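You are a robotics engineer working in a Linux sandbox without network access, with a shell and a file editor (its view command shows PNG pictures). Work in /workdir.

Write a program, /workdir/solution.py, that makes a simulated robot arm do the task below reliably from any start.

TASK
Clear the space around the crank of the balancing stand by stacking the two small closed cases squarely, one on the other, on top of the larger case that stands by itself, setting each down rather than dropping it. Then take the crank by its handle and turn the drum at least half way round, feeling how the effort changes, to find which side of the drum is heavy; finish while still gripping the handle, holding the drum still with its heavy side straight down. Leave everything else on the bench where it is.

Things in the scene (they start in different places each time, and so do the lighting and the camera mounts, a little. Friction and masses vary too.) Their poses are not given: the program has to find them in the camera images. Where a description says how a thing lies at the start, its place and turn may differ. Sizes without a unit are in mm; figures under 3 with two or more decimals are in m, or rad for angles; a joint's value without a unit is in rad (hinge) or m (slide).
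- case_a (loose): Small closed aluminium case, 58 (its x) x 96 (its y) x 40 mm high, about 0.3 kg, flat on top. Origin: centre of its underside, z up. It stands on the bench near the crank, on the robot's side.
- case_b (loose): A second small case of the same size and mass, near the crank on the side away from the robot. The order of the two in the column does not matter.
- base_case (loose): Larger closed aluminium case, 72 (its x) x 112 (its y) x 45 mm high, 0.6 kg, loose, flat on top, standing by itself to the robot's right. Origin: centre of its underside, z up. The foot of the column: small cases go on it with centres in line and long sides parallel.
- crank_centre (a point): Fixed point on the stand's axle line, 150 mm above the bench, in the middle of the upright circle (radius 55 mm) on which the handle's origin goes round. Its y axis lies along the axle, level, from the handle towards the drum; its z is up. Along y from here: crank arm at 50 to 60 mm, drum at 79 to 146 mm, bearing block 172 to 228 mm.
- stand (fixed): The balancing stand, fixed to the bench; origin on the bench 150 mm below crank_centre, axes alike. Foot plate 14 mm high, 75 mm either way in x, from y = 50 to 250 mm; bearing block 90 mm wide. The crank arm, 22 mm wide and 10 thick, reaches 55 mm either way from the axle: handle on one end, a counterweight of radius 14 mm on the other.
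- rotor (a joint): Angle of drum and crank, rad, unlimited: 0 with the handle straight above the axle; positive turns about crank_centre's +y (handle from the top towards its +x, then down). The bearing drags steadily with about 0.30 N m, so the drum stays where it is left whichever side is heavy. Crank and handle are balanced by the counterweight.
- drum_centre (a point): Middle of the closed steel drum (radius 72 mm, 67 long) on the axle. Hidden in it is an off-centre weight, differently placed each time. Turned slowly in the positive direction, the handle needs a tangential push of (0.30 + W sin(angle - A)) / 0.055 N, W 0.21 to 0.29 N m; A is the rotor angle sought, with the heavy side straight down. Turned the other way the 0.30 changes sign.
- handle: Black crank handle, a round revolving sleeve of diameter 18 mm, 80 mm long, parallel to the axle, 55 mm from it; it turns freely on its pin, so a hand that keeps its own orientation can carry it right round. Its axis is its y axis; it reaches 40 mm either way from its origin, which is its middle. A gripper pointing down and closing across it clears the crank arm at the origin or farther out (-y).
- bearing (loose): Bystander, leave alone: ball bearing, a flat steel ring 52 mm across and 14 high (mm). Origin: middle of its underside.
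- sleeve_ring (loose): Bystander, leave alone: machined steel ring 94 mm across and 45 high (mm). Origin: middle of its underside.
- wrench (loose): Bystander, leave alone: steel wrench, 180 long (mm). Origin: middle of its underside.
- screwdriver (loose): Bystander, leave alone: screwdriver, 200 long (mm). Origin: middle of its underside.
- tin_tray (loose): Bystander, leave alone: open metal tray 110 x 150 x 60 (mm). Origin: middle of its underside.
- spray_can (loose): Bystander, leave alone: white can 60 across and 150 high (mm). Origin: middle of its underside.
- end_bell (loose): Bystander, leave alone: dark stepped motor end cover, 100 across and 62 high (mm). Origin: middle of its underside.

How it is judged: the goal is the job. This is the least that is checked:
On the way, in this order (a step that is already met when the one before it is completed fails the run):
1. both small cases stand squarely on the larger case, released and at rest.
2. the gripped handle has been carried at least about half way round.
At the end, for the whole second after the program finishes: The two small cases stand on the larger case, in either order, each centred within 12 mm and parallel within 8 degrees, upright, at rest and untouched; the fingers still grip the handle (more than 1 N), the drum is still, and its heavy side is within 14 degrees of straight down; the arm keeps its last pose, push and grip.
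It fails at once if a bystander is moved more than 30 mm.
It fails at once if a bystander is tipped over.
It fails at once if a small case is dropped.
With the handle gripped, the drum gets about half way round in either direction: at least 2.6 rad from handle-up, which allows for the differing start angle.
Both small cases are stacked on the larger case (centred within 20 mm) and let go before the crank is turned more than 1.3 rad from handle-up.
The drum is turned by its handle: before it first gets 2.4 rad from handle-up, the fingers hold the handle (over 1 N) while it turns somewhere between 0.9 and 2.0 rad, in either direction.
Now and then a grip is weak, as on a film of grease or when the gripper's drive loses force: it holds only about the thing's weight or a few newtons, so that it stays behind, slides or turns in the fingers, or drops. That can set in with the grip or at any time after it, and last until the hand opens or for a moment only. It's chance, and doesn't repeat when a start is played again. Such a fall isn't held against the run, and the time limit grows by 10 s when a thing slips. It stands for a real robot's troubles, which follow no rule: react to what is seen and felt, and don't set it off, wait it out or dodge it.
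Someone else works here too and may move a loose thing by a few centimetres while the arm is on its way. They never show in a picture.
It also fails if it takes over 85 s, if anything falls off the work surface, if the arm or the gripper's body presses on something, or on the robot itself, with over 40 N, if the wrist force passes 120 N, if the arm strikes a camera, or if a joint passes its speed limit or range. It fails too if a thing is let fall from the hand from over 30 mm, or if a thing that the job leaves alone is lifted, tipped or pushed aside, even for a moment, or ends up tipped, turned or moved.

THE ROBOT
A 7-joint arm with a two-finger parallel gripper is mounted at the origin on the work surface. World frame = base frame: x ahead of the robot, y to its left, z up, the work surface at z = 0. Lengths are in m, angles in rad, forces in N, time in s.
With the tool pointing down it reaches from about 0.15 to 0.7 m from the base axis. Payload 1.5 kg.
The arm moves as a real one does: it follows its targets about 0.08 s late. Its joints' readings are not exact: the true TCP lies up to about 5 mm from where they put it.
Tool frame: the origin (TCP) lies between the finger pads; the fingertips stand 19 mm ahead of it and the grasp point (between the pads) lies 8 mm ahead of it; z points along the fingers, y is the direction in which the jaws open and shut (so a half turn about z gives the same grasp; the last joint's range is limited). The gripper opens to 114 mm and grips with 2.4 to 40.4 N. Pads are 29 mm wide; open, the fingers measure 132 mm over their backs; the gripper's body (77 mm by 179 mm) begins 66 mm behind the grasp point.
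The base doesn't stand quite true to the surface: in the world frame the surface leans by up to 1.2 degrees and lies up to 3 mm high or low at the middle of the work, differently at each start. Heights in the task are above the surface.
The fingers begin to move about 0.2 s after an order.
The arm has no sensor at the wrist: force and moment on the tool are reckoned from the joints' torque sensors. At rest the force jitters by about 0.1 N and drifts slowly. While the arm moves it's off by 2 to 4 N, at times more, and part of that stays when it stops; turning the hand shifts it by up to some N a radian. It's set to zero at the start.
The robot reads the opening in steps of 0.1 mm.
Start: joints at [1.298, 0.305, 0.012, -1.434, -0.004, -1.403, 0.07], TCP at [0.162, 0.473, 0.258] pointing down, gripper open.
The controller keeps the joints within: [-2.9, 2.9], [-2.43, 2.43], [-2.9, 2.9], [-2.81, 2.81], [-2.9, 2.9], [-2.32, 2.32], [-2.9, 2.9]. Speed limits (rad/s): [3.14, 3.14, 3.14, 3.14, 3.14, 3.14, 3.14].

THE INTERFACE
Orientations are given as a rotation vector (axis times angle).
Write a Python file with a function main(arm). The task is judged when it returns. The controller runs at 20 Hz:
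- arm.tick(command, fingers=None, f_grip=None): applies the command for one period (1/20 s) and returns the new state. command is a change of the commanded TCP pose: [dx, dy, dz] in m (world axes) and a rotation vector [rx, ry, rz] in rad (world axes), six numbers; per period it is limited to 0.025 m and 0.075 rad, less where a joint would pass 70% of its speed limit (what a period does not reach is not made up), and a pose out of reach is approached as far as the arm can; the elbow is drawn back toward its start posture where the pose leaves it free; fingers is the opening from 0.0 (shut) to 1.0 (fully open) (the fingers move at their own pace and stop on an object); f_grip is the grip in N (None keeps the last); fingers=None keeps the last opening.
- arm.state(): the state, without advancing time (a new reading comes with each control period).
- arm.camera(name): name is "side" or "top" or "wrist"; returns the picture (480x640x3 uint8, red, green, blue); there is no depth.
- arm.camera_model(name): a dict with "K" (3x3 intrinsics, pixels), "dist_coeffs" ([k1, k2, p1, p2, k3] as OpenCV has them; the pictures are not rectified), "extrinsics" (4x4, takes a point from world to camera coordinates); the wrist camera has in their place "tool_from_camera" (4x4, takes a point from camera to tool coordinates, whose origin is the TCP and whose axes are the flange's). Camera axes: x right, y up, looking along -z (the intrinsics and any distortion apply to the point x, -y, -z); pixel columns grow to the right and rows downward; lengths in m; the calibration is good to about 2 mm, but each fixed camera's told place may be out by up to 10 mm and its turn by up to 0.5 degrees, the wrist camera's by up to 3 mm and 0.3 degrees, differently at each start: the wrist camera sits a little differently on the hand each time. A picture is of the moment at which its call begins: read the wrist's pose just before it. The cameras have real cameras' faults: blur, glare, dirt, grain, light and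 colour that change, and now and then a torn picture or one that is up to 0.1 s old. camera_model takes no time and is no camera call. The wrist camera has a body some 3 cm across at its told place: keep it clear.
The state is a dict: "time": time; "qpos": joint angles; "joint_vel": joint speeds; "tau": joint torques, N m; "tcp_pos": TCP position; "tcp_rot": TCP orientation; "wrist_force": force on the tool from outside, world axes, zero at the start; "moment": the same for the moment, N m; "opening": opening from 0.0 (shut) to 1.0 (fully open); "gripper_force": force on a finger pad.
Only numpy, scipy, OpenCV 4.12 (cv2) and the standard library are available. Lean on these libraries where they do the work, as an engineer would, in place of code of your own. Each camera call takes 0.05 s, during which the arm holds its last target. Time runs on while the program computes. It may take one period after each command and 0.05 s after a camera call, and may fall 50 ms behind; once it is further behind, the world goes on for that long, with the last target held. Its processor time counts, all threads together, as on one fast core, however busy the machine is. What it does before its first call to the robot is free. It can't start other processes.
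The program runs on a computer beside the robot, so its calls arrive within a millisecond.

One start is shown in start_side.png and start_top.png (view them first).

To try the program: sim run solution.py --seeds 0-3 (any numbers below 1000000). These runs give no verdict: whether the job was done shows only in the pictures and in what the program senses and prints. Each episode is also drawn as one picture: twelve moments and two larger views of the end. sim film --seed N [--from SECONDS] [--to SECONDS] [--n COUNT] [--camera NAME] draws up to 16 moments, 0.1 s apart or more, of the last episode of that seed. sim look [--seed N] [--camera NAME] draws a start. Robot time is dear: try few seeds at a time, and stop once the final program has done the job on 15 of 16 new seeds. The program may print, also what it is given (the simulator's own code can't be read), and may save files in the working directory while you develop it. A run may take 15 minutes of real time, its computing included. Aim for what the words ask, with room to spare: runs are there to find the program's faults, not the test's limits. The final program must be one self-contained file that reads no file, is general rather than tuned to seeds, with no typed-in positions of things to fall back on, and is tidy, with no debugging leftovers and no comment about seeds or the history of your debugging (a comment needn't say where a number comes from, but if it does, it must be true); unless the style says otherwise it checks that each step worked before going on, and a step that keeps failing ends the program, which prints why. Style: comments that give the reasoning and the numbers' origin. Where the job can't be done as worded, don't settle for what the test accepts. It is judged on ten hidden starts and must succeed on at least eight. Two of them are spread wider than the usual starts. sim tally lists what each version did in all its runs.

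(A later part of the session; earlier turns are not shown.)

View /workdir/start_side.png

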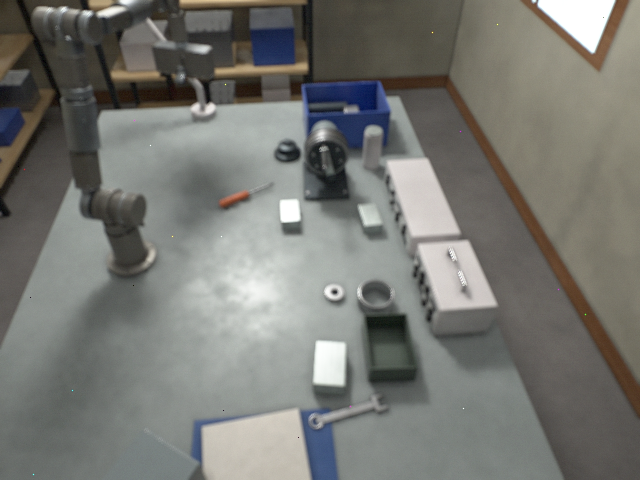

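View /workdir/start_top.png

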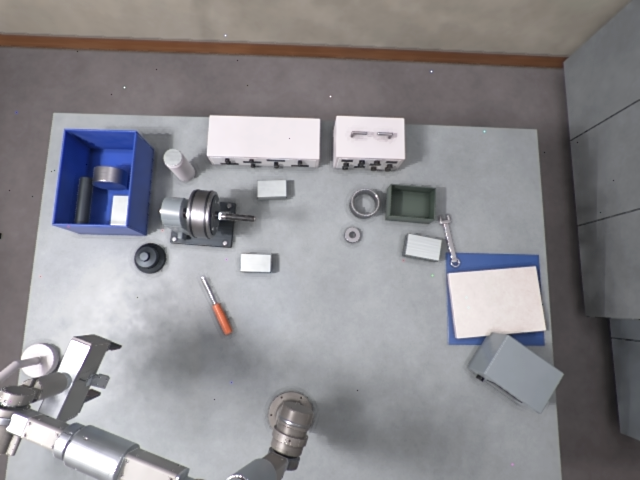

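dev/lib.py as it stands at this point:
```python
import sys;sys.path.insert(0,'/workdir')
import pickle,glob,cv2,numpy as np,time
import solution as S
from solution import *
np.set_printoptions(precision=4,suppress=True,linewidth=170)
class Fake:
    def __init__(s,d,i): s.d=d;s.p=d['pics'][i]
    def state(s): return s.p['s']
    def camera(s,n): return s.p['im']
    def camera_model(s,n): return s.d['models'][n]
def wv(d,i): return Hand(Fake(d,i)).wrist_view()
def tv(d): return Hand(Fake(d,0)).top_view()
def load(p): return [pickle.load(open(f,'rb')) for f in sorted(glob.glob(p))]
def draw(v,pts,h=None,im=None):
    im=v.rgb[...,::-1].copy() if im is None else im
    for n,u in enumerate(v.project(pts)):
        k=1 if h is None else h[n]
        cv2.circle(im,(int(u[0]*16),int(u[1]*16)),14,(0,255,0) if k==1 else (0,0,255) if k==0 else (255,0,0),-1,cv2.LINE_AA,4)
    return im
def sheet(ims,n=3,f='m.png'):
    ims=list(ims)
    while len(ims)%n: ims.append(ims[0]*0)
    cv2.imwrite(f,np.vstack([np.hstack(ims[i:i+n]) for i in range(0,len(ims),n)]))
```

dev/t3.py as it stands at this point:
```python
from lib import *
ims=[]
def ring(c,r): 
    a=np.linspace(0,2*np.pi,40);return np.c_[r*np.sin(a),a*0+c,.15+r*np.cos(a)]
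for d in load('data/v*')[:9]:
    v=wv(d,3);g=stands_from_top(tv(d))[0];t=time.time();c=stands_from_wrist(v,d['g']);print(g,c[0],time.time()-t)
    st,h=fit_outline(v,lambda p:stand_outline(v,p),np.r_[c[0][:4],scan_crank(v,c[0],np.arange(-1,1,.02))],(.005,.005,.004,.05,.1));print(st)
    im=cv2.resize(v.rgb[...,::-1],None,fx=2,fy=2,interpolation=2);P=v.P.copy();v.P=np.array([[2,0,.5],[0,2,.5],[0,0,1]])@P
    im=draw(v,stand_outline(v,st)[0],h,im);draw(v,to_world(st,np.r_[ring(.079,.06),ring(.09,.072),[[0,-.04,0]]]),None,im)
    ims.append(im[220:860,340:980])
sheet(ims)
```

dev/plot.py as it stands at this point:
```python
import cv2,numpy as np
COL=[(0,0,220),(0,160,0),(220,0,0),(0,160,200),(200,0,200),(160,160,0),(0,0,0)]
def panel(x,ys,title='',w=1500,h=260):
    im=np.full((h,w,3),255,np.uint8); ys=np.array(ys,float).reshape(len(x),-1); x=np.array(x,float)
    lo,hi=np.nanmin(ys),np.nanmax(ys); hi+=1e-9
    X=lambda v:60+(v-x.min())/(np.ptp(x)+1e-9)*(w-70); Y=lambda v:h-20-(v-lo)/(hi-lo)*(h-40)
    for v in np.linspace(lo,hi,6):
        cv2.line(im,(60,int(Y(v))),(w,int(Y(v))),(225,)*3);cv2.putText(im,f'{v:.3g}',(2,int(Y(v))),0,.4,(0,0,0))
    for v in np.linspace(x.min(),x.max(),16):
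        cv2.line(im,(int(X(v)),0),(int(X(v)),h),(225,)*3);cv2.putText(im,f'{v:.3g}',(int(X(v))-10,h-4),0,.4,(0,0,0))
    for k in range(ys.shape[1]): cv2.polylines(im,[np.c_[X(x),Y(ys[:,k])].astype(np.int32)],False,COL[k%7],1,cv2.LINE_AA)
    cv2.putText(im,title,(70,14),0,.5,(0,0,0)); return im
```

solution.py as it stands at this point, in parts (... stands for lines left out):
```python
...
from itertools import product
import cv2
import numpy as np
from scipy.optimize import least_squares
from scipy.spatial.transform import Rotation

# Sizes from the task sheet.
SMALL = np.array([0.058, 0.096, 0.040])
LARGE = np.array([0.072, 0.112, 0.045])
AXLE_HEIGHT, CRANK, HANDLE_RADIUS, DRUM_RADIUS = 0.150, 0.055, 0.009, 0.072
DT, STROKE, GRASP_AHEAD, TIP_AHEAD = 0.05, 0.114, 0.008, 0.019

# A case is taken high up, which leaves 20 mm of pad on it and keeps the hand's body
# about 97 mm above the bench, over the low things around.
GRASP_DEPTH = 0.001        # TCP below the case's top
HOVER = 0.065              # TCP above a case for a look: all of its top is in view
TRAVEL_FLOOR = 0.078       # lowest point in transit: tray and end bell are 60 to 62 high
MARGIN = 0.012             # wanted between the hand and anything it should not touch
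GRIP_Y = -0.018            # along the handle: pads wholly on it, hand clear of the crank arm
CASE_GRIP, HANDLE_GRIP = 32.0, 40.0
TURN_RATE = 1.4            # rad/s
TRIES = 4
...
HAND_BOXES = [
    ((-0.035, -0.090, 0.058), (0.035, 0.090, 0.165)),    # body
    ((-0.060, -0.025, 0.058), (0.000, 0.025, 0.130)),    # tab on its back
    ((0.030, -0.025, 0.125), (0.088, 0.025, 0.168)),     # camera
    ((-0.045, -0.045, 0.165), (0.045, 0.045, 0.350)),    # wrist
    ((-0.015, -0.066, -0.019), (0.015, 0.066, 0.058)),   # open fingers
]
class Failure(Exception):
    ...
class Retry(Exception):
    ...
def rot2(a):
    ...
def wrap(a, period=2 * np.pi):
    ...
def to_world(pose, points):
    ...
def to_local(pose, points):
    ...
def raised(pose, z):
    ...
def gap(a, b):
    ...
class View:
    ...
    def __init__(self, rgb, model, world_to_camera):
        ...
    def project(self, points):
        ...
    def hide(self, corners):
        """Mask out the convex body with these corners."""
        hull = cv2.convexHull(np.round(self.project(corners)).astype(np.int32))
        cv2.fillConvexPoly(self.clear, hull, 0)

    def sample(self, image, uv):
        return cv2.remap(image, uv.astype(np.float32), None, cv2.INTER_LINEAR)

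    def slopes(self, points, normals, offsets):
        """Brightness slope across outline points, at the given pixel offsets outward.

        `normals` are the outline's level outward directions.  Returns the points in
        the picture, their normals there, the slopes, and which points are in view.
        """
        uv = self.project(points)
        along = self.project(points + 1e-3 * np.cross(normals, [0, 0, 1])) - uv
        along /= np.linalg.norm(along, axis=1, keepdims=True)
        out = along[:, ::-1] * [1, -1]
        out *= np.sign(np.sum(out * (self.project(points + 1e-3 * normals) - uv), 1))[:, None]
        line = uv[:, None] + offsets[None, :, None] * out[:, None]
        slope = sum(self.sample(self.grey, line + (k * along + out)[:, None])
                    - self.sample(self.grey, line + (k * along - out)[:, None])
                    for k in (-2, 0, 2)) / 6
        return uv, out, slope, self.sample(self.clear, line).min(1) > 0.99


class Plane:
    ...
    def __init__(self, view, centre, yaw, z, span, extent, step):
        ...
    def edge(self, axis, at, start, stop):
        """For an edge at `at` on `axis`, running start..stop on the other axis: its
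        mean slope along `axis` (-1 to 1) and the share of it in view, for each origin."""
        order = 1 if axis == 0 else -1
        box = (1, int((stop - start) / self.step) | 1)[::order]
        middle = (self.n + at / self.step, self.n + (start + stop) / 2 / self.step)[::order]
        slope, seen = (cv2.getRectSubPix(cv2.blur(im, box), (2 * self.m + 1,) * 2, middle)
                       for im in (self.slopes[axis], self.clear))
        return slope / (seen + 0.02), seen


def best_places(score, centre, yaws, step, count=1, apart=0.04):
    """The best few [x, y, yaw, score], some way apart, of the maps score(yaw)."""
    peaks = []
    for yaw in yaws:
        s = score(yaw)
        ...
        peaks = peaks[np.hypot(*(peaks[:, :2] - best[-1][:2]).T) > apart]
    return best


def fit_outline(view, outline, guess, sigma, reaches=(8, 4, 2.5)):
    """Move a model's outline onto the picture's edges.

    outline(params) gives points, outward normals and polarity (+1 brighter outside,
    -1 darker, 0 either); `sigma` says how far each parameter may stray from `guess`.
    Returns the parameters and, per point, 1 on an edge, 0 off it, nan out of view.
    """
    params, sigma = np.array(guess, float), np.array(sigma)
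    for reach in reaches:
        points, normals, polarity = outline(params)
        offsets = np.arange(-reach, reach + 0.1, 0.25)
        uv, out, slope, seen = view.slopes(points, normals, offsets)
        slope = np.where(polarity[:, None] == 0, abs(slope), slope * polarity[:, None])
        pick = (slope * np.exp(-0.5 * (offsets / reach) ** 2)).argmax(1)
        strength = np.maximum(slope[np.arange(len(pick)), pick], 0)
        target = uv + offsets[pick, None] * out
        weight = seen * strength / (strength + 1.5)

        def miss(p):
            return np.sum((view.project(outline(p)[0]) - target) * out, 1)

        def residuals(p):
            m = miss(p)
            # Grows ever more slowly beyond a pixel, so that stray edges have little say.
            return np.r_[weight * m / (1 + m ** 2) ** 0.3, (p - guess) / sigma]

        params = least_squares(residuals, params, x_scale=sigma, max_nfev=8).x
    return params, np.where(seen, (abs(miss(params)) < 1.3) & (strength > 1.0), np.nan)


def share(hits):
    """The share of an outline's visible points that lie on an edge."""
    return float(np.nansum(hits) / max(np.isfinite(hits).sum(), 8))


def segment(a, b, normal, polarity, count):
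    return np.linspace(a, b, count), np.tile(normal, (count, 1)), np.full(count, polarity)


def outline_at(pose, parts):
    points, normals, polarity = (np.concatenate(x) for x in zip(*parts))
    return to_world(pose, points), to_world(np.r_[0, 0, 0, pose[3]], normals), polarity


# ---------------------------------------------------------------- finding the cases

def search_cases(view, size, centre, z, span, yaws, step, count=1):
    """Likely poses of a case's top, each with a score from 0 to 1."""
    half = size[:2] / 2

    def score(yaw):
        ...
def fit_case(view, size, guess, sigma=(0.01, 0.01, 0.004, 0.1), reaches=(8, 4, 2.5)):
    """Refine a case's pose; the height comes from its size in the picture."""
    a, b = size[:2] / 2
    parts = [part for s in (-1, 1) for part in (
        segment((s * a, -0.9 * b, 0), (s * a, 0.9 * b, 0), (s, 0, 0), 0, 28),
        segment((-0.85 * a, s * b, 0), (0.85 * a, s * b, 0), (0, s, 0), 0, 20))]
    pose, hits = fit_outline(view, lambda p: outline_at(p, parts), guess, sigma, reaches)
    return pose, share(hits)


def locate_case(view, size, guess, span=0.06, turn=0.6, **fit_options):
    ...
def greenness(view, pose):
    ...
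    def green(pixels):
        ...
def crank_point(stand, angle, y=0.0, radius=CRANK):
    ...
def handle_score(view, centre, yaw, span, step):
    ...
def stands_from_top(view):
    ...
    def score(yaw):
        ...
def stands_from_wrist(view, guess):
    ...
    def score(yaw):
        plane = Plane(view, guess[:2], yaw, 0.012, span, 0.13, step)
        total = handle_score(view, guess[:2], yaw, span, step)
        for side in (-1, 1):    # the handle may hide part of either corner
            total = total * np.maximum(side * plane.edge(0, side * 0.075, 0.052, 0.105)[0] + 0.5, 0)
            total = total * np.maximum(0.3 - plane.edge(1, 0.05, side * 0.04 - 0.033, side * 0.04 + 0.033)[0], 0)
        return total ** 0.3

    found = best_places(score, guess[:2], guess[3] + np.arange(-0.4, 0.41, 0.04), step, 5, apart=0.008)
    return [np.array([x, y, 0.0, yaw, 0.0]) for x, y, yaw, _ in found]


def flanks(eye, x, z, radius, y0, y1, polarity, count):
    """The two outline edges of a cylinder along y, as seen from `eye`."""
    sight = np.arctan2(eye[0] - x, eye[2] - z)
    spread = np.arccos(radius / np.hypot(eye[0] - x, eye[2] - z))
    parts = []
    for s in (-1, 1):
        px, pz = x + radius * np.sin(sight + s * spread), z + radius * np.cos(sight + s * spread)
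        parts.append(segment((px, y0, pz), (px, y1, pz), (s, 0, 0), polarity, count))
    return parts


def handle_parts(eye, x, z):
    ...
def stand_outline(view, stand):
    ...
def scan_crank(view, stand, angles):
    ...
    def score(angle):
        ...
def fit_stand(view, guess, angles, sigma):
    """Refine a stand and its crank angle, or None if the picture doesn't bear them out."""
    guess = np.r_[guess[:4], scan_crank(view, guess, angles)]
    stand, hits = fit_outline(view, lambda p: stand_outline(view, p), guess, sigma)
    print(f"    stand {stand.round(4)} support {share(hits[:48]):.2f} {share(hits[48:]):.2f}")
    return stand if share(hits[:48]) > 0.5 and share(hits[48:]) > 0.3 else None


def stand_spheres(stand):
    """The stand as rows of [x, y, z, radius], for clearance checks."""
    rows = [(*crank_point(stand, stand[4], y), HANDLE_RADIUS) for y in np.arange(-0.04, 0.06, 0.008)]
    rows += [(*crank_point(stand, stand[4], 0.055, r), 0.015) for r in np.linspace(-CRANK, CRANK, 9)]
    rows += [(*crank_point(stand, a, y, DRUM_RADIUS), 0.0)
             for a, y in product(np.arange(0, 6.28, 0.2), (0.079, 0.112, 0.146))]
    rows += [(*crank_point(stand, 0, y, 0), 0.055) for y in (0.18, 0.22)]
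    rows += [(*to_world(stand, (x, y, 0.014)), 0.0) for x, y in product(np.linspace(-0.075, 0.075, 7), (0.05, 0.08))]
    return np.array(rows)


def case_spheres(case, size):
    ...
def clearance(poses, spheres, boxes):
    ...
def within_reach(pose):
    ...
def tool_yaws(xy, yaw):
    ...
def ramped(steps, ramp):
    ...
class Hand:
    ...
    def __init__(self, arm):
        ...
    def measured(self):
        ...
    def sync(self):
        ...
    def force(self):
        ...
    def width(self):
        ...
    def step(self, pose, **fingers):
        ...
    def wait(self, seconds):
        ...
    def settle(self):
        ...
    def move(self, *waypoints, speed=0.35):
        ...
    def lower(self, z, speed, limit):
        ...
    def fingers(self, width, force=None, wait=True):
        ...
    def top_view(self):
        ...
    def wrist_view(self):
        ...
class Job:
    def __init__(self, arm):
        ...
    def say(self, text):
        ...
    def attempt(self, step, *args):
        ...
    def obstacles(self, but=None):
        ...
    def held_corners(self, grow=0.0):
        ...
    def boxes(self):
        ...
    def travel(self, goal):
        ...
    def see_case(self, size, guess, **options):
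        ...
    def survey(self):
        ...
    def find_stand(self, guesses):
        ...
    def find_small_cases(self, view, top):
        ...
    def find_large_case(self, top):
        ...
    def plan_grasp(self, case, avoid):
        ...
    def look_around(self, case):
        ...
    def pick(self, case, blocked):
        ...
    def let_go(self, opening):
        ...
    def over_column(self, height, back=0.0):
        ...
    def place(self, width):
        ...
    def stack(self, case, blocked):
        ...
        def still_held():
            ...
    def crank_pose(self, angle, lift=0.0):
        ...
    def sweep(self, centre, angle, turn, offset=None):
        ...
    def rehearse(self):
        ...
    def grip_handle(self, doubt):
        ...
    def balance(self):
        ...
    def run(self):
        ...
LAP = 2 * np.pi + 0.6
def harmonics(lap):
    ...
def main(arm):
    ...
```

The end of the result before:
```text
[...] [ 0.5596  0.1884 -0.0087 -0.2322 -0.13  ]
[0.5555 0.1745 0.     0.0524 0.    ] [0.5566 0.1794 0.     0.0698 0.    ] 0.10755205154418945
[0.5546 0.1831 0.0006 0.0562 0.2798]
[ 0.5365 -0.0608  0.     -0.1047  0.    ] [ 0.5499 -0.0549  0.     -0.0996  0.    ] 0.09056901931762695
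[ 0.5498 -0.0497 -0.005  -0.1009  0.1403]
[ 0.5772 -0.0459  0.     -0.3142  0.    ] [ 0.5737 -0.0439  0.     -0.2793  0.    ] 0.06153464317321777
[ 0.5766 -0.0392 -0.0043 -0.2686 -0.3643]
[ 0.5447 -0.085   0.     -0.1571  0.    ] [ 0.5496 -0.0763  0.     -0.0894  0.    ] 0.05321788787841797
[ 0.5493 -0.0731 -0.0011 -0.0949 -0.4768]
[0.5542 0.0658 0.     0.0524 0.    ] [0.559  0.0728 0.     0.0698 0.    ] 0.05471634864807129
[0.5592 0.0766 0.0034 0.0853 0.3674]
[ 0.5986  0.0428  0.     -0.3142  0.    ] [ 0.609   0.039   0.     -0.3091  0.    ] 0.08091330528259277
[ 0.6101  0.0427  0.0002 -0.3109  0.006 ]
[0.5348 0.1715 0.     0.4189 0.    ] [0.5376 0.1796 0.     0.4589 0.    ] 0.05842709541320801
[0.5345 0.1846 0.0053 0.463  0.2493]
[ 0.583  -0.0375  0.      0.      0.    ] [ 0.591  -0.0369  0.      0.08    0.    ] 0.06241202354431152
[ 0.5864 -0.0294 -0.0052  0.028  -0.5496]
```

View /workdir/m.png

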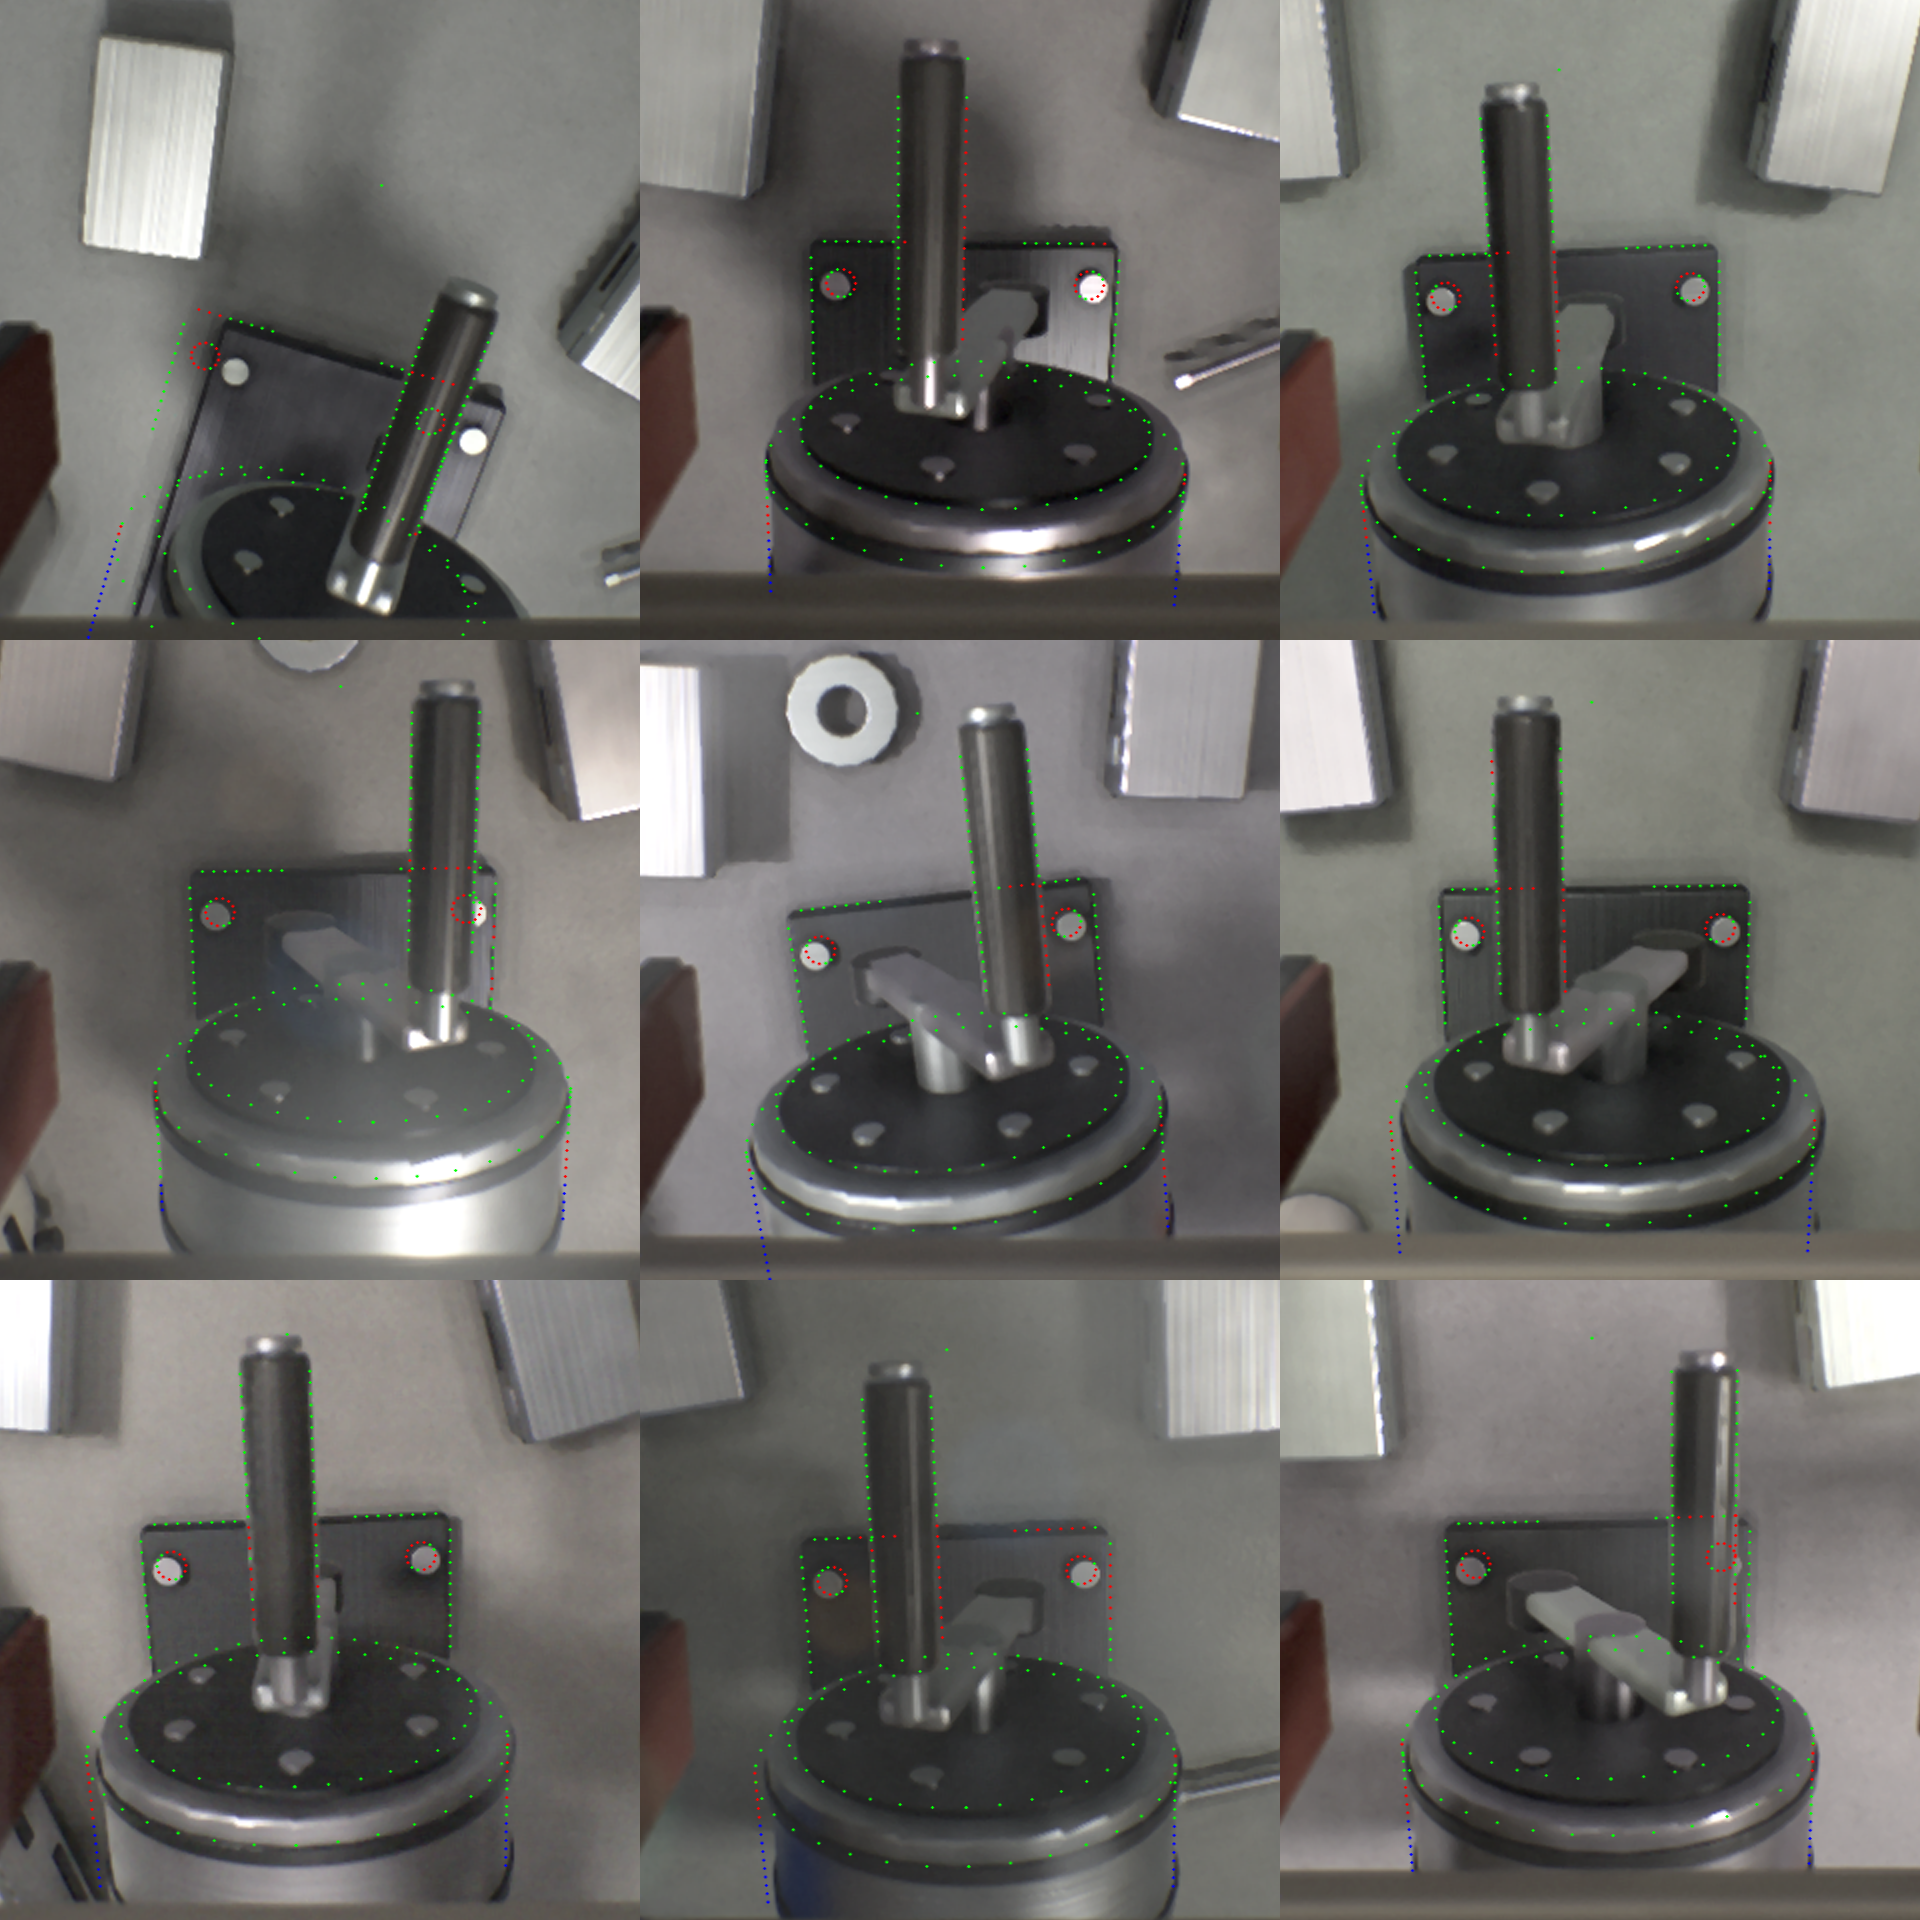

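```bash
cd /workdir; python3 - <<'E'
s=open('/workdir/solution.py').read()
def rep(a,b):
    global s
    assert s.count(a)==1,(s.count(a),a); s=s.replace(a,b)
def between(a,b,new):
    global s
    i=s.index(a);j=s.index(b,i);s=s[:i]+new+s[j:]
rep('''    def slopes(self, points, normals, offsets):
        """Brightness slope across outline points, at the given pixel offsets outward.

        `normals` are the outline's level outward directions.  Returns the points in
        the picture, their normals there, the slopes, and which points are in view.
        """
        uv = self.project(points)
        along = self.project(points + 1e-3 * np.cross(normals, [0, 0, 1])) - uv
''','''    def slopes(self, points, tangents, normals, offsets):
        """Brightness slope across outline points, at the given pixel offsets outward.

        Returns the points in the picture, their outward normals there, the slopes,
        and which points are in view.
        """
        uv = self.project(points)
        along = self.project(points + 1e-3 * tangents) - uv
''')
rep('''    outline(params) gives points, outward normals and polarity (+1 brighter outside,
    -1 darker, 0 either); `sigma` says how far each parameter may stray from `guess`.''','''    outline(params) gives points, tangents, outward normals and polarity (+1 brighter
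    outside, -1 darker, 0 either); `sigma` is how far each parameter may stray from `guess`.''')
rep("points, normals, polarity = outline(params)","*edges, polarity = outline(params)")
rep("view.slopes(points, normals, offsets)","view.slopes(*edges, offsets)")
between('def segment(','# ---------------------------------------------------------------- finding the cases','''# An outline is an array with a row for each point: place, tangent, normal and polarity.

def segment(a, b, normal, polarity, count):
    a, b = np.array(a), np.array(b)
    rest = np.r_[(b - a) / np.linalg.norm(b - a), normal, polarity]
    return np.c_[a + np.linspace(0, 1, count)[:, None] * (b - a), np.tile(rest, (count, 1))]


def arc(centre, u, v, radius, angles, polarity):
    """Part of a circle in the plane of the unit vectors u (at angle 0) and v."""
    cos, sin = np.cos(angles)[:, None], np.sin(angles)[:, None]
    radial = cos * u + sin * v
    return np.c_[centre + radius * radial, cos * v - sin * u, radial, np.full(len(angles), polarity)]


def outline_at(pose, outline):
    turn = np.r_[0, 0, 0, pose[3]]
    return to_world(pose, outline[:, :3]), to_world(turn, outline[:, 3:6]), to_world(turn, outline[:, 6:9]), outline[:, 9]


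''')
rep('''    parts = [part for s in (-1, 1) for part in (''','''    parts = np.vstack([part for s in (-1, 1) for part in (''')
rep("(0, s, 0), 0, 20))]","(0, s, 0), 0, 20))])")
rep('''        total = handle_score(view, guess[:2], yaw, span, step)
''','''        total = handle_score(view, guess[:2], yaw, span, step)
        bolts = Plane(view, guess[:2], yaw, BOLT[2], span, 0.08, step)
        total = total * (0.2 + sum(bolts.spot(side * BOLT[0], BOLT[1], BOLT_RADIUS) for side in (-1, 1)))
''')
rep('''        return slope / (seen + 0.02), seen
''','''        return slope / (seen + 0.02), seen

    def spot(self, x, y, radius):
        """How well a bright spot shows at (x, y), from 0 to 1, for each origin."""
        rims = [-side * self.edge(axis, at + side * radius, mid - radius / 2, mid + radius / 2)[0]
                for (axis, at, mid), side in product(((0, x, y), (1, y, x)), (-1, 1))]
        return cv2.dilate(np.maximum(np.min(rims, 0), 0), None)
''')
between('def flanks(','def stand_spheres(','''def handle_outline(eye, angle):
    """The handle's two flanks, as seen from `eye`, in the stand's frame."""
    x, z = CRANK * np.sin(angle), AXLE_HEIGHT + CRANK * np.cos(angle)
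    sight = np.arctan2(eye[0] - x, eye[2] - z)
    flanks = []
    for s in (-1, 1):
        px, pz = x + s * HANDLE_RADIUS * np.cos(sight), z - s * HANDLE_RADIUS * np.sin(sight)
        flanks.append(segment((px, -0.037, pz), (px, 0.012, pz), (s, 0, 0), 1, 20))
    return np.vstack(flanks)


def body_outline():
    """What doesn't change as the crank turns: the drum's dark face and first dark band,
    the front of the foot plate and its two bolts."""
    x, y, z = np.eye(3)
    axle = AXLE_HEIGHT * z
    parts = [arc(axle + FACE_Y * y, z, x, FACE_RADIUS, np.linspace(-1.8, 1.8, 40), 1),
             arc(axle + BAND_Y * y, z, x, DRUM_RADIUS, np.linspace(-1.1, 1.1, 24), -1)]
    for s in (-1, 1):
        parts += [segment((s * 0.075, 0.055, 0.014), (s * 0.075, 0.105, 0.014), s * x, 1, 10),
                  segment((s * 0.070, 0.050, 0.0), (s * 0.025, 0.050, 0.0), -y, 1, 8),
                  arc(BOLT * [s, 1, 1], x, y, BOLT_RADIUS, np.arange(12) * np.pi / 6, -1)]
    return np.vstack(parts)


def scan_crank(view, stand, angles):
    """The crank angle at which the handle's two flanks show best."""
    eye = to_local(stand, view.eye)
    outline = np.vstack([handle_outline(eye, a) for a in angles])
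    _, _, slope, seen = view.slopes(*outline_at(stand, outline)[:3], np.array([-1.0, 0.0, 1.0]))
    slope = np.maximum(slope.max(1), 0) * seen
    return angles[(slope / (slope + 4)).reshape(len(angles), 2, -1).mean(2).prod(1).argmax()]


def fit_stand(view, guess, angles, sigma=(0.006, 0.006, 0.005, 0.05, 0.1)):
    """Refine a stand and its crank angle.  Also returns how well the picture bears them out."""
    body, eye = body_outline(), to_local(guess, view.eye)

    def outline(p):
        # The bench leans by up to 1.2 degrees, which shifts the plate 3 mm under the axle.
        rows = np.vstack([handle_outline(eye, p[4]), body])
        rows[:, :2] += (rows[:, 2:3] - AXLE_HEIGHT) * p[5:]
        return outline_at(p, rows)

    guess = np.r_[guess[:4], scan_crank(view, guess, angles), 0, 0]
    params, hits = fit_outline(view, outline, guess, (*sigma, 0.005, 0.005), (10, 6, 4, 2.5))
    print(f"    stand {params.round(4)} support {share(hits[:-len(body)]):.2f} {share(hits[-len(body):]):.2f}")
    return params[:5], min(share(hits[:-len(body)]) + 0.2, share(hits[-len(body):]))


''')
rep("DT, STROKE,","""# Marks on the stand, measured from wrist pictures.
FACE_Y, FACE_RADIUS, BAND_Y = 0.081, 0.060, 0.090
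BOLT, BOLT_RADIUS = np.array([0.062, 0.069, 0.020]), 0.007
DT, STROKE,""")
open('/workdir/solution.py','w').write(s)
E
cat > dev/t3.py <<'E'
from lib import *
import io,contextlib
ims=[];C=[]
fo=S.fit_outline;last={}
def spy(v,o,*a,**k):
    p,h=fo(v,o,*a,**k);last[p[:5].tobytes()]=(o(p)[0],h,p);return p,h
S.fit_outline=spy
sc=[(d,i) for d in load('data/v*') for i in (3,4)]+[(load('data/r*')[0],3)]
for d,i in sc:
    v=wv(d,i);g=stands_from_top(tv(d))[0];t=time.time();c=stands_from_wrist(v,d.get('g',g))
    with contextlib.redirect_stdout(io.StringIO()): R=[fit_stand(v,k,np.arange(-1,1,.02)) for k in c]
    st,sup=max(R,key=lambda r:r[1]);pts,h,p=last[st.tobytes()];print(i,p,np.round([r[1] for r in R],2),round(time.time()-t,2))
    def o(q):
        S.FACE_Y,S.FACE_RADIUS,S.BAND_Y,bx,by,S.BOLT_RADIUS,S.HANDLE_RADIUS=q[7:];S.BOLT=np.array([bx,by,.02])
        rows=np.vstack([handle_outline(to_local(st,v.eye),q[4]),body_outline()]);rows[:,:2]+=(rows[:,2:3]-.15)*q[5:7];return outline_at(q,rows)
    d0=np.r_[S.FACE_Y,S.FACE_RADIUS,S.BAND_Y,S.BOLT[:2],S.BOLT_RADIUS,S.HANDLE_RADIUS]
    q,_=fo(v,o,np.r_[p,d0],[.005,.005,.004,.05,.1,.005,.005]+[.003]*7);C.append(q[7:]);o(np.r_[p,d0])
    if i==3:
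        im=cv2.resize(v.rgb[...,::-1],None,fx=2,fy=2,interpolation=2);v.P=np.array([[2,0,.5],[0,2,.5],[0,0,1]])@v.P
        ims.append(draw(v,pts,h,im)[220:860,340:980])
print(np.median(C,0),np.std(C,0))
sheet(ims[:8]+ims[-1:])
E
python3 dev/t3.py
```

View /workdir/m.png

```text
3 [ 0.5409  0.189   0.0026 -0.2369  0.2529  0.0039 -0.0003] [0.92 0.92 0.71 0.44 0.42] 0.76
4 [ 0.5423  0.187   0.0078 -0.2298  0.7611  0.0032  0.0007] [0.75 0.46 0.58 0.57 0.57] 0.66
3 [ 0.5543  0.1806  0.0018  0.0537  0.2954 -0.0048 -0.0057] [0.73 0.77 0.68 0.46 0.4 ] 0.67
4 [ 0.5541  0.1812 -0.0007  0.0563  0.2857 -0.0028 -0.0048] [0.87 0.84 0.42 0.35 0.47] 0.72
3 [ 0.5491 -0.0488 -0.0028 -0.0997  0.159  -0.0076  0.013 ] [0.92 0.9  0.91 0.8  0.91] 0.7
4 [ 0.5487 -0.0485 -0.0037 -0.1006  0.1538 -0.0085  0.0142] [0.94 0.94 0.83 0.31 0.8 ] 0.76
3 [ 0.5768 -0.0401 -0.0008 -0.2705 -0.3682  0.0055  0.0057] [0.7  0.29 0.7  0.51 0.69] 0.75
4 [ 0.5767 -0.0406 -0.     -0.2703 -0.3778  0.0055  0.0062] [0.37 0.36 0.3  0.35 0.77] 0.71
3 [ 0.548  -0.0736  0.0008 -0.093  -0.4399 -0.0106  0.0032] [0.87 0.75 0.73 0.39 0.43] 0.82
4 [ 0.5483 -0.0721 -0.0036 -0.0943 -0.4839 -0.0107  0.0056] [0.69 0.59 0.39 0.51 0.52] 0.77
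3 [ 0.5564  0.0752  0.0035  0.0811  0.4463 -0.0182 -0.0013] [0.86 0.86 0.86 0.86 0.4 ] 0.73
4 [ 0.5558  0.0765 -0.0003  0.0813  0.4349 -0.0173  0.0021] [0.93 0.93 0.93 0.37 0.92] 0.69
3 [ 0.6082  0.0428  0.0001 -0.3053  0.0546 -0.0167 -0.0003] [0.84 0.84 0.77 0.49 0.45] 0.76
4 [ 0.6087  0.0446 -0.0005 -0.3076  0.0399 -0.0146  0.0127] [0.87 0.74 0.49 0.71 0.49] 0.74
3 [ 0.5331  0.1842  0.0048  0.464   0.2888 -0.0117  0.0087] [0.64 0.6  0.62 0.5  0.4 ] 0.7
4 [ 0.5328  0.1849  0.0018  0.4571  0.2725 -0.006   0.0075] [0.81 0.81 0.44 0.51 0.23] 0.72
3 [ 0.5851 -0.0279 -0.0013  0.0232 -0.5053 -0.0065  0.0139] [0.65 0.63 0.36 0.44 0.43] 0.64
4 [ 0.5852 -0.0271 -0.0038  0.015  -0.5558 -0.0003  0.0176] [0.78 0.67 0.42 0.51 0.49] 0.67
3 [ 0.5088  0.1693  0.0005  0.4706 -0.4551  0.0064 -0.0062] [0.68 0.39 0.31 0.49 0.31] 0.69
[0.0818 0.0606 0.0889 0.0624 0.069  0.0067 0.0087] [0.0013 0.0007 0.0012 0.0004 0.0004 0.0002 0.0003]
```

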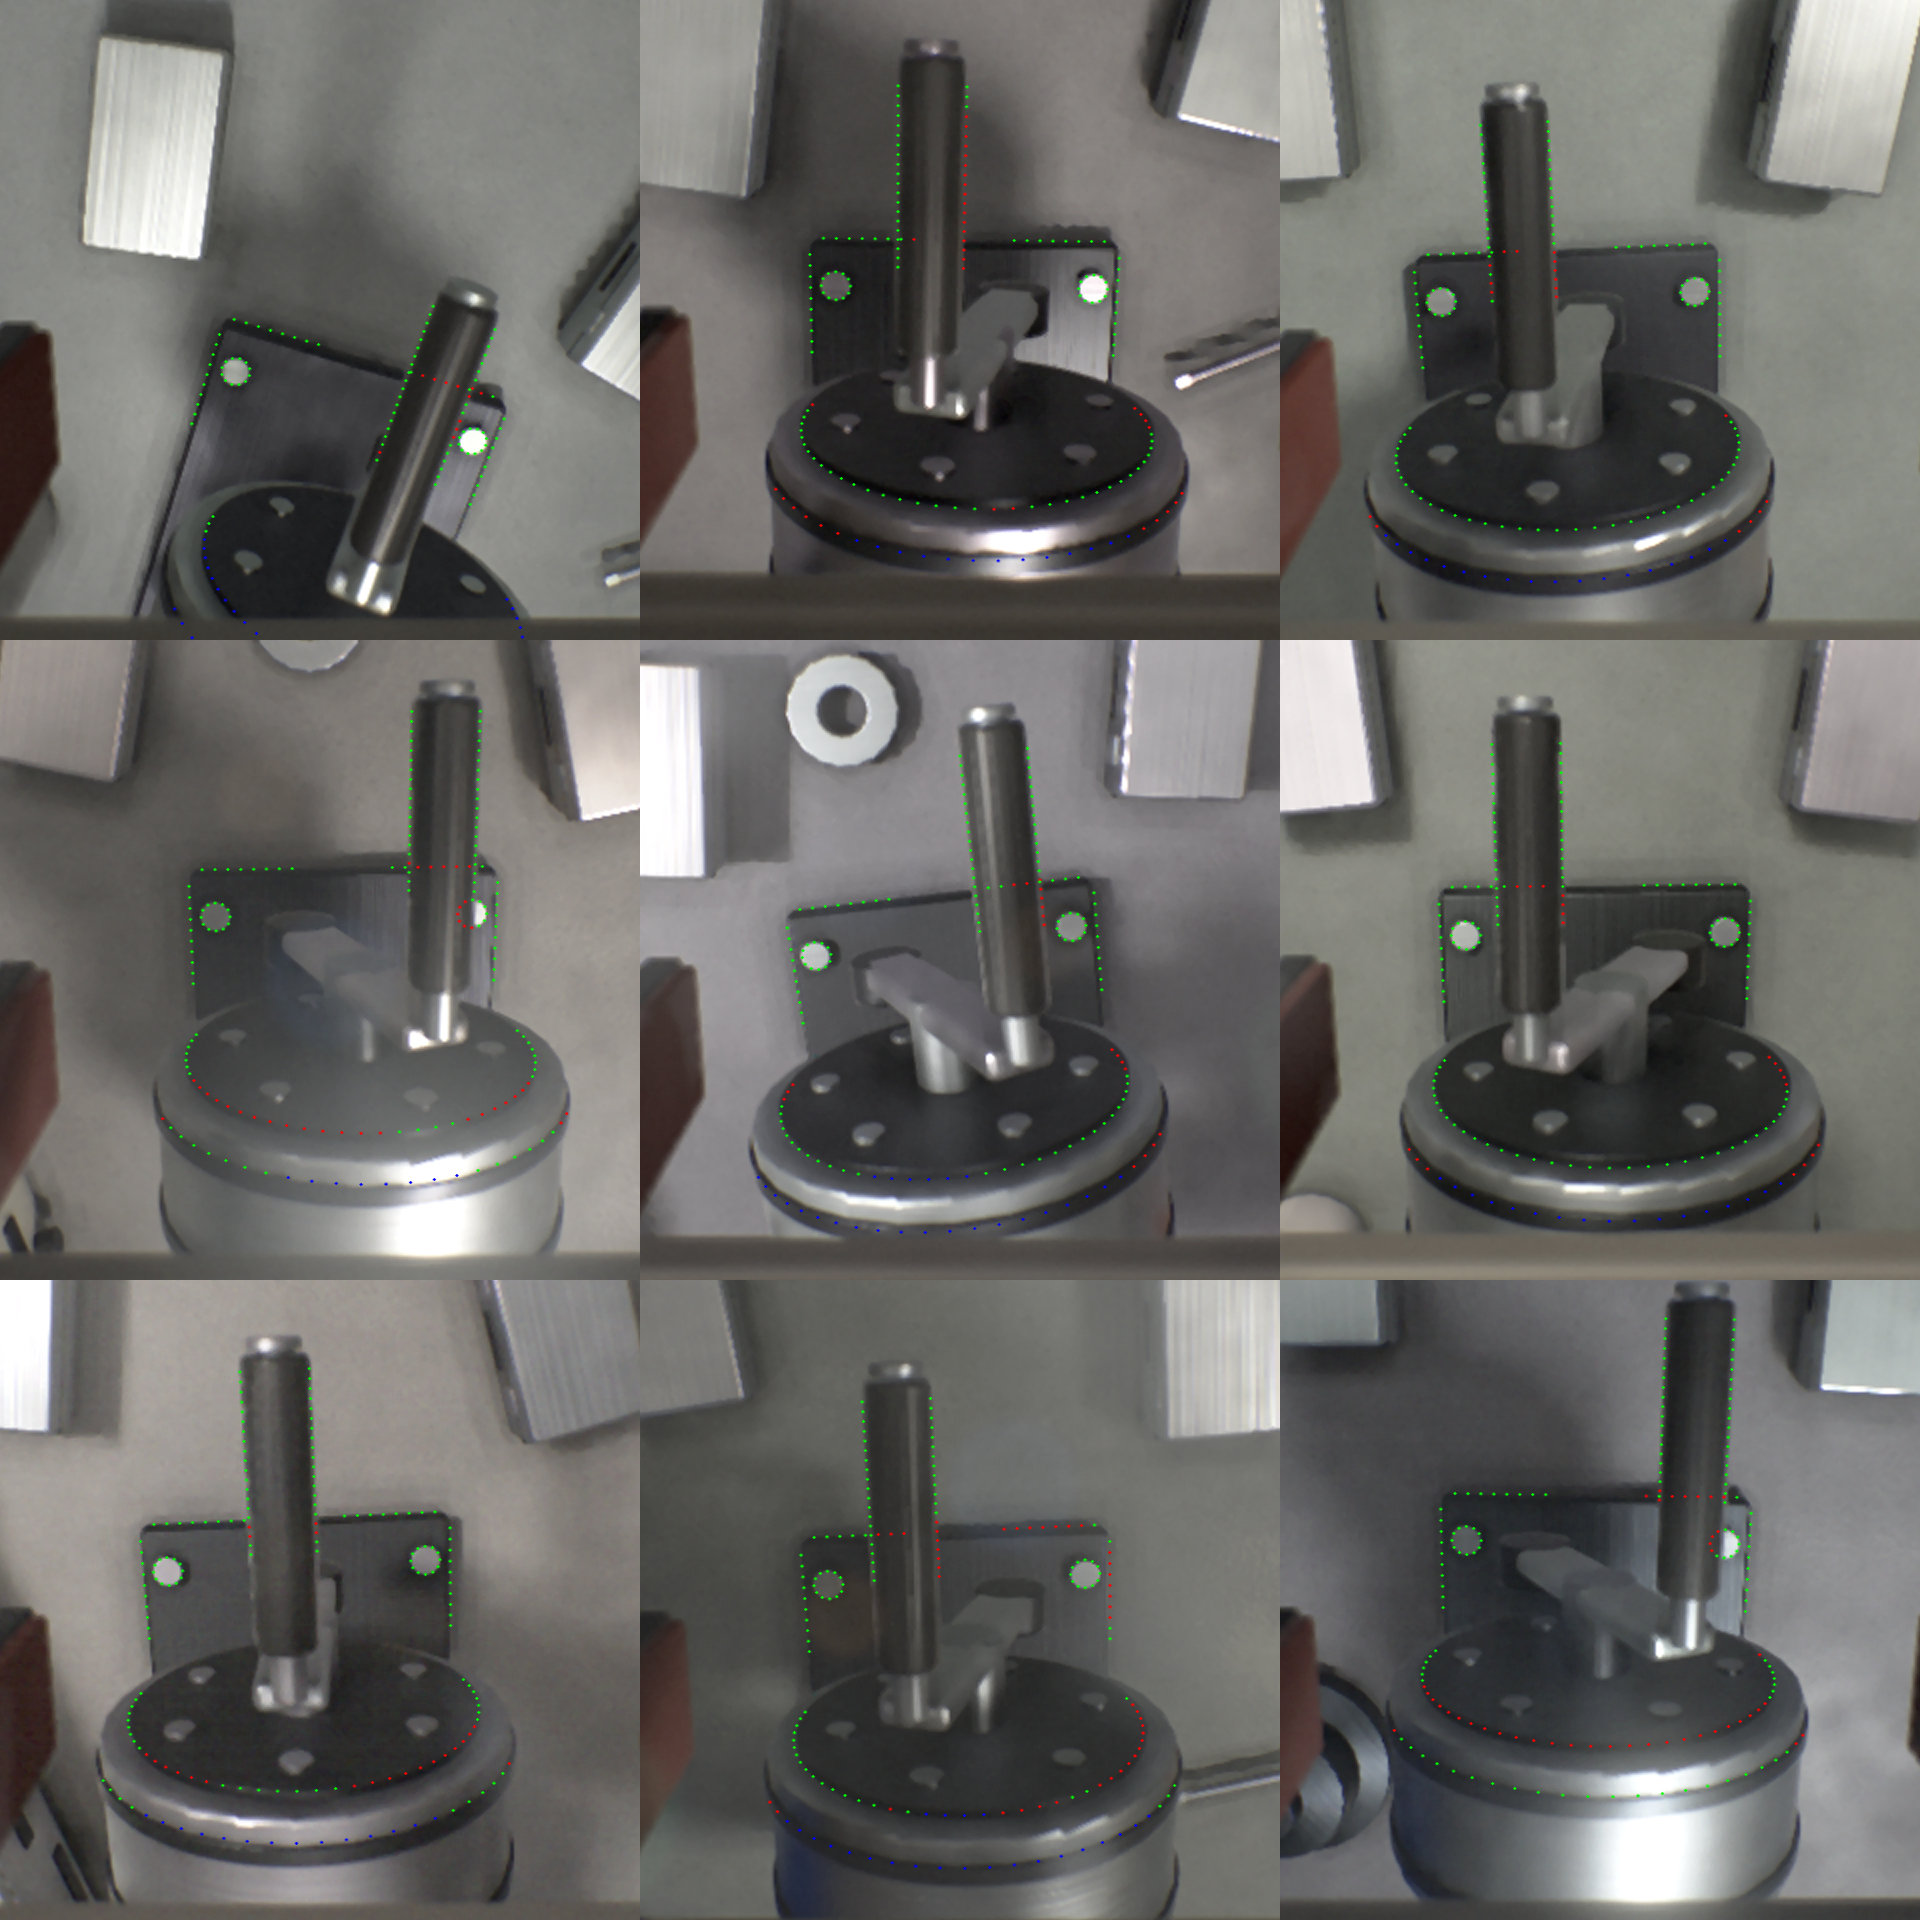

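```bash
cd /workdir; cat > dev/t4.py <<'E'
from lib import *
from plot import panel
def fit(v,size,g):
    def o(p):
        a,b=size[:2]/2-p[4]
        return outline_at(p,np.vstack([q for s in (-1,1) for q in (segment((s*a,-.9*b,0),(s*a,.9*b,0),(s,0,0),-1,28),segment((-.85*a,s*b,0),(.85*a,s*b,0),(0,s,0),-1,20))]))
    p,h=fit_outline(v,o,np.r_[g,.001],(.01,.01,.01,.1,.003));return p,share(h)
r=load('data/r*')[0]
for i,size,g in [(4,LARGE,[0.5608,-0.3341,0.034,0.1737]),(5,SMALL,[0.4186,0.0684,0.033,0.4344]),(7,SMALL,[0.5619,-0.3346,0.0766,0.1751]),(8,SMALL,[0.6488,0.164,0.0311,0.5073]),(10,SMALL,[0.5631,-0.3344,0.1153,0.1642])]:
    print(fit(wv(r,i),size,np.array(g)))
D=load('data/v*')
for d in D[1:]:
    out=[]
    for i in (3,4):
        v=wv(d,i);c=to_world(d['g'],(.14,-.03,.04));p,s=search_cases(v,SMALL,c[:2],.04,.09,d['g'][3]+np.radians(np.arange(-90,90,4)),.002)[0]
        p,h=fit(v,SMALL,p);out.append((v.eye,p))
    (e0,p0),(e1,p1)=out;t=np.linalg.lstsq(np.c_[p0[:3]-e0,e1-p1[:3]],e1-e0,rcond=None)[0]
    print(p0,p1[[2,4]],'stereo z',e0[2]+t[0]*(p0[2]-e0[2]))
ims=[]
for d in (D[1],D[5],D[6]):
  for z in (.08,.1):
    o=[]
    for i in (3,4):
        v=wv(d,i);H=v.P@np.array([[0,-.0005,.88],[-.0005,0,d['g'][1]+.1],[0,0,z],[0,0,1]])
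        o.append(cv2.warpPerspective(v.grey,H,(640,300),flags=cv2.WARP_INVERSE_MAP|1))
    ims.append(np.dstack([o[0],o[1],o[1]]).astype(np.uint8))
sheet(ims,2)
g=lambda k:np.array([l[k] for l in r['log']]);t=g('time');p=g('tcp_pos');F=g('wrist_force')
for a,b in ((44.8,49.3),(50.3,54.8)):
    m=(t>a)&(t<b);q=to_local(np.r_[0,0,0,.4722],p[m]);x=least_squares(lambda c:np.hypot(q[:,0]-c[0],q[:,2]-c[1])-c[2],[q[:,0].mean(),q[:,2].mean(),.055]);print(x.x,x.fun.std(),q[:,1].mean(),q[:,1].std())
    an=np.arctan2(q[:,0]-x.x[0],q[:,2]-x.x[1]);f=to_local(np.r_[0,0,0,.4722],F[m]-[-4.93,3.84,.12]);ft=f[:,0]*np.cos(an)-f[:,2]*np.sin(an);print(harmonics(np.c_[an,-ft]))
print(to_local(np.r_[0,0,0,.4722],[.5088,.1693,0]))
E
python3 dev/t4.py
```

View /workdir/m.png

```text
(array([ 0.561 , -0.3358,  0.0427,  0.1748,  0.0014]), 1.0)
(array([0.419 , 0.0649, 0.0466, 0.4384, 0.0027]), 0.9895833333333334)
(array([ 0.5631, -0.3367,  0.0836,  0.1797,  0.0016]), 1.0)
(array([0.6503, 0.1607, 0.0451, 0.4985, 0.0027]), 1.0)
(array([ 0.5636, -0.3365,  0.1222,  0.1687,  0.0013]), 1.0)
[ 0.6769  0.1609  0.0409 -0.0731  0.0016] [0.0414 0.0016] stereo z 0.04267997842247262
[ 0.6773 -0.1064  0.0219 -0.094   0.0003] [0.0261 0.0007] stereo z 0.0391316728765011
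[ 0.6777 -0.1217  0.0435 -0.4753  0.0016] [0.0435 0.0016] stereo z 0.04040855924906367
[ 0.6711 -0.1149  0.0361 -0.2475  0.0012] [0.033  0.0009] stereo z 0.04327025725952949
[0.6872 0.0432 0.0506 0.1615 0.0022] [0.0527 0.0025] stereo z 0.047108368515406784
[ 0.7168 -0.0468  0.0376 -0.439   0.0014] [0.0369 0.0014] stereo z 0.04533988935818689
[0.6783 0.1799 0.0325 0.5816 0.0001] [0.0347 0.0004] stereo z 0.04922005225789983
[ 0.7149 -0.0645  0.0232  0.0187 -0.0004] [0.035  0.0004] stereo z 0.04226937927056085
[0.5293 0.1521 0.0551] 0.0001027744775986541 -0.1047799551148905 0.0003900754731652562
(array([ 6.9961, -4.2112, -0.6406]), 0.7258884051107608)
[0.5291 0.152  0.055 ] 0.00011840345369964031 -0.10475339199991213 0.00034350772855285303
(array([-7.1356, -3.8591, -0.5225]), 0.5998695513889951)
[ 0.5301 -0.0807  0.    ]
```

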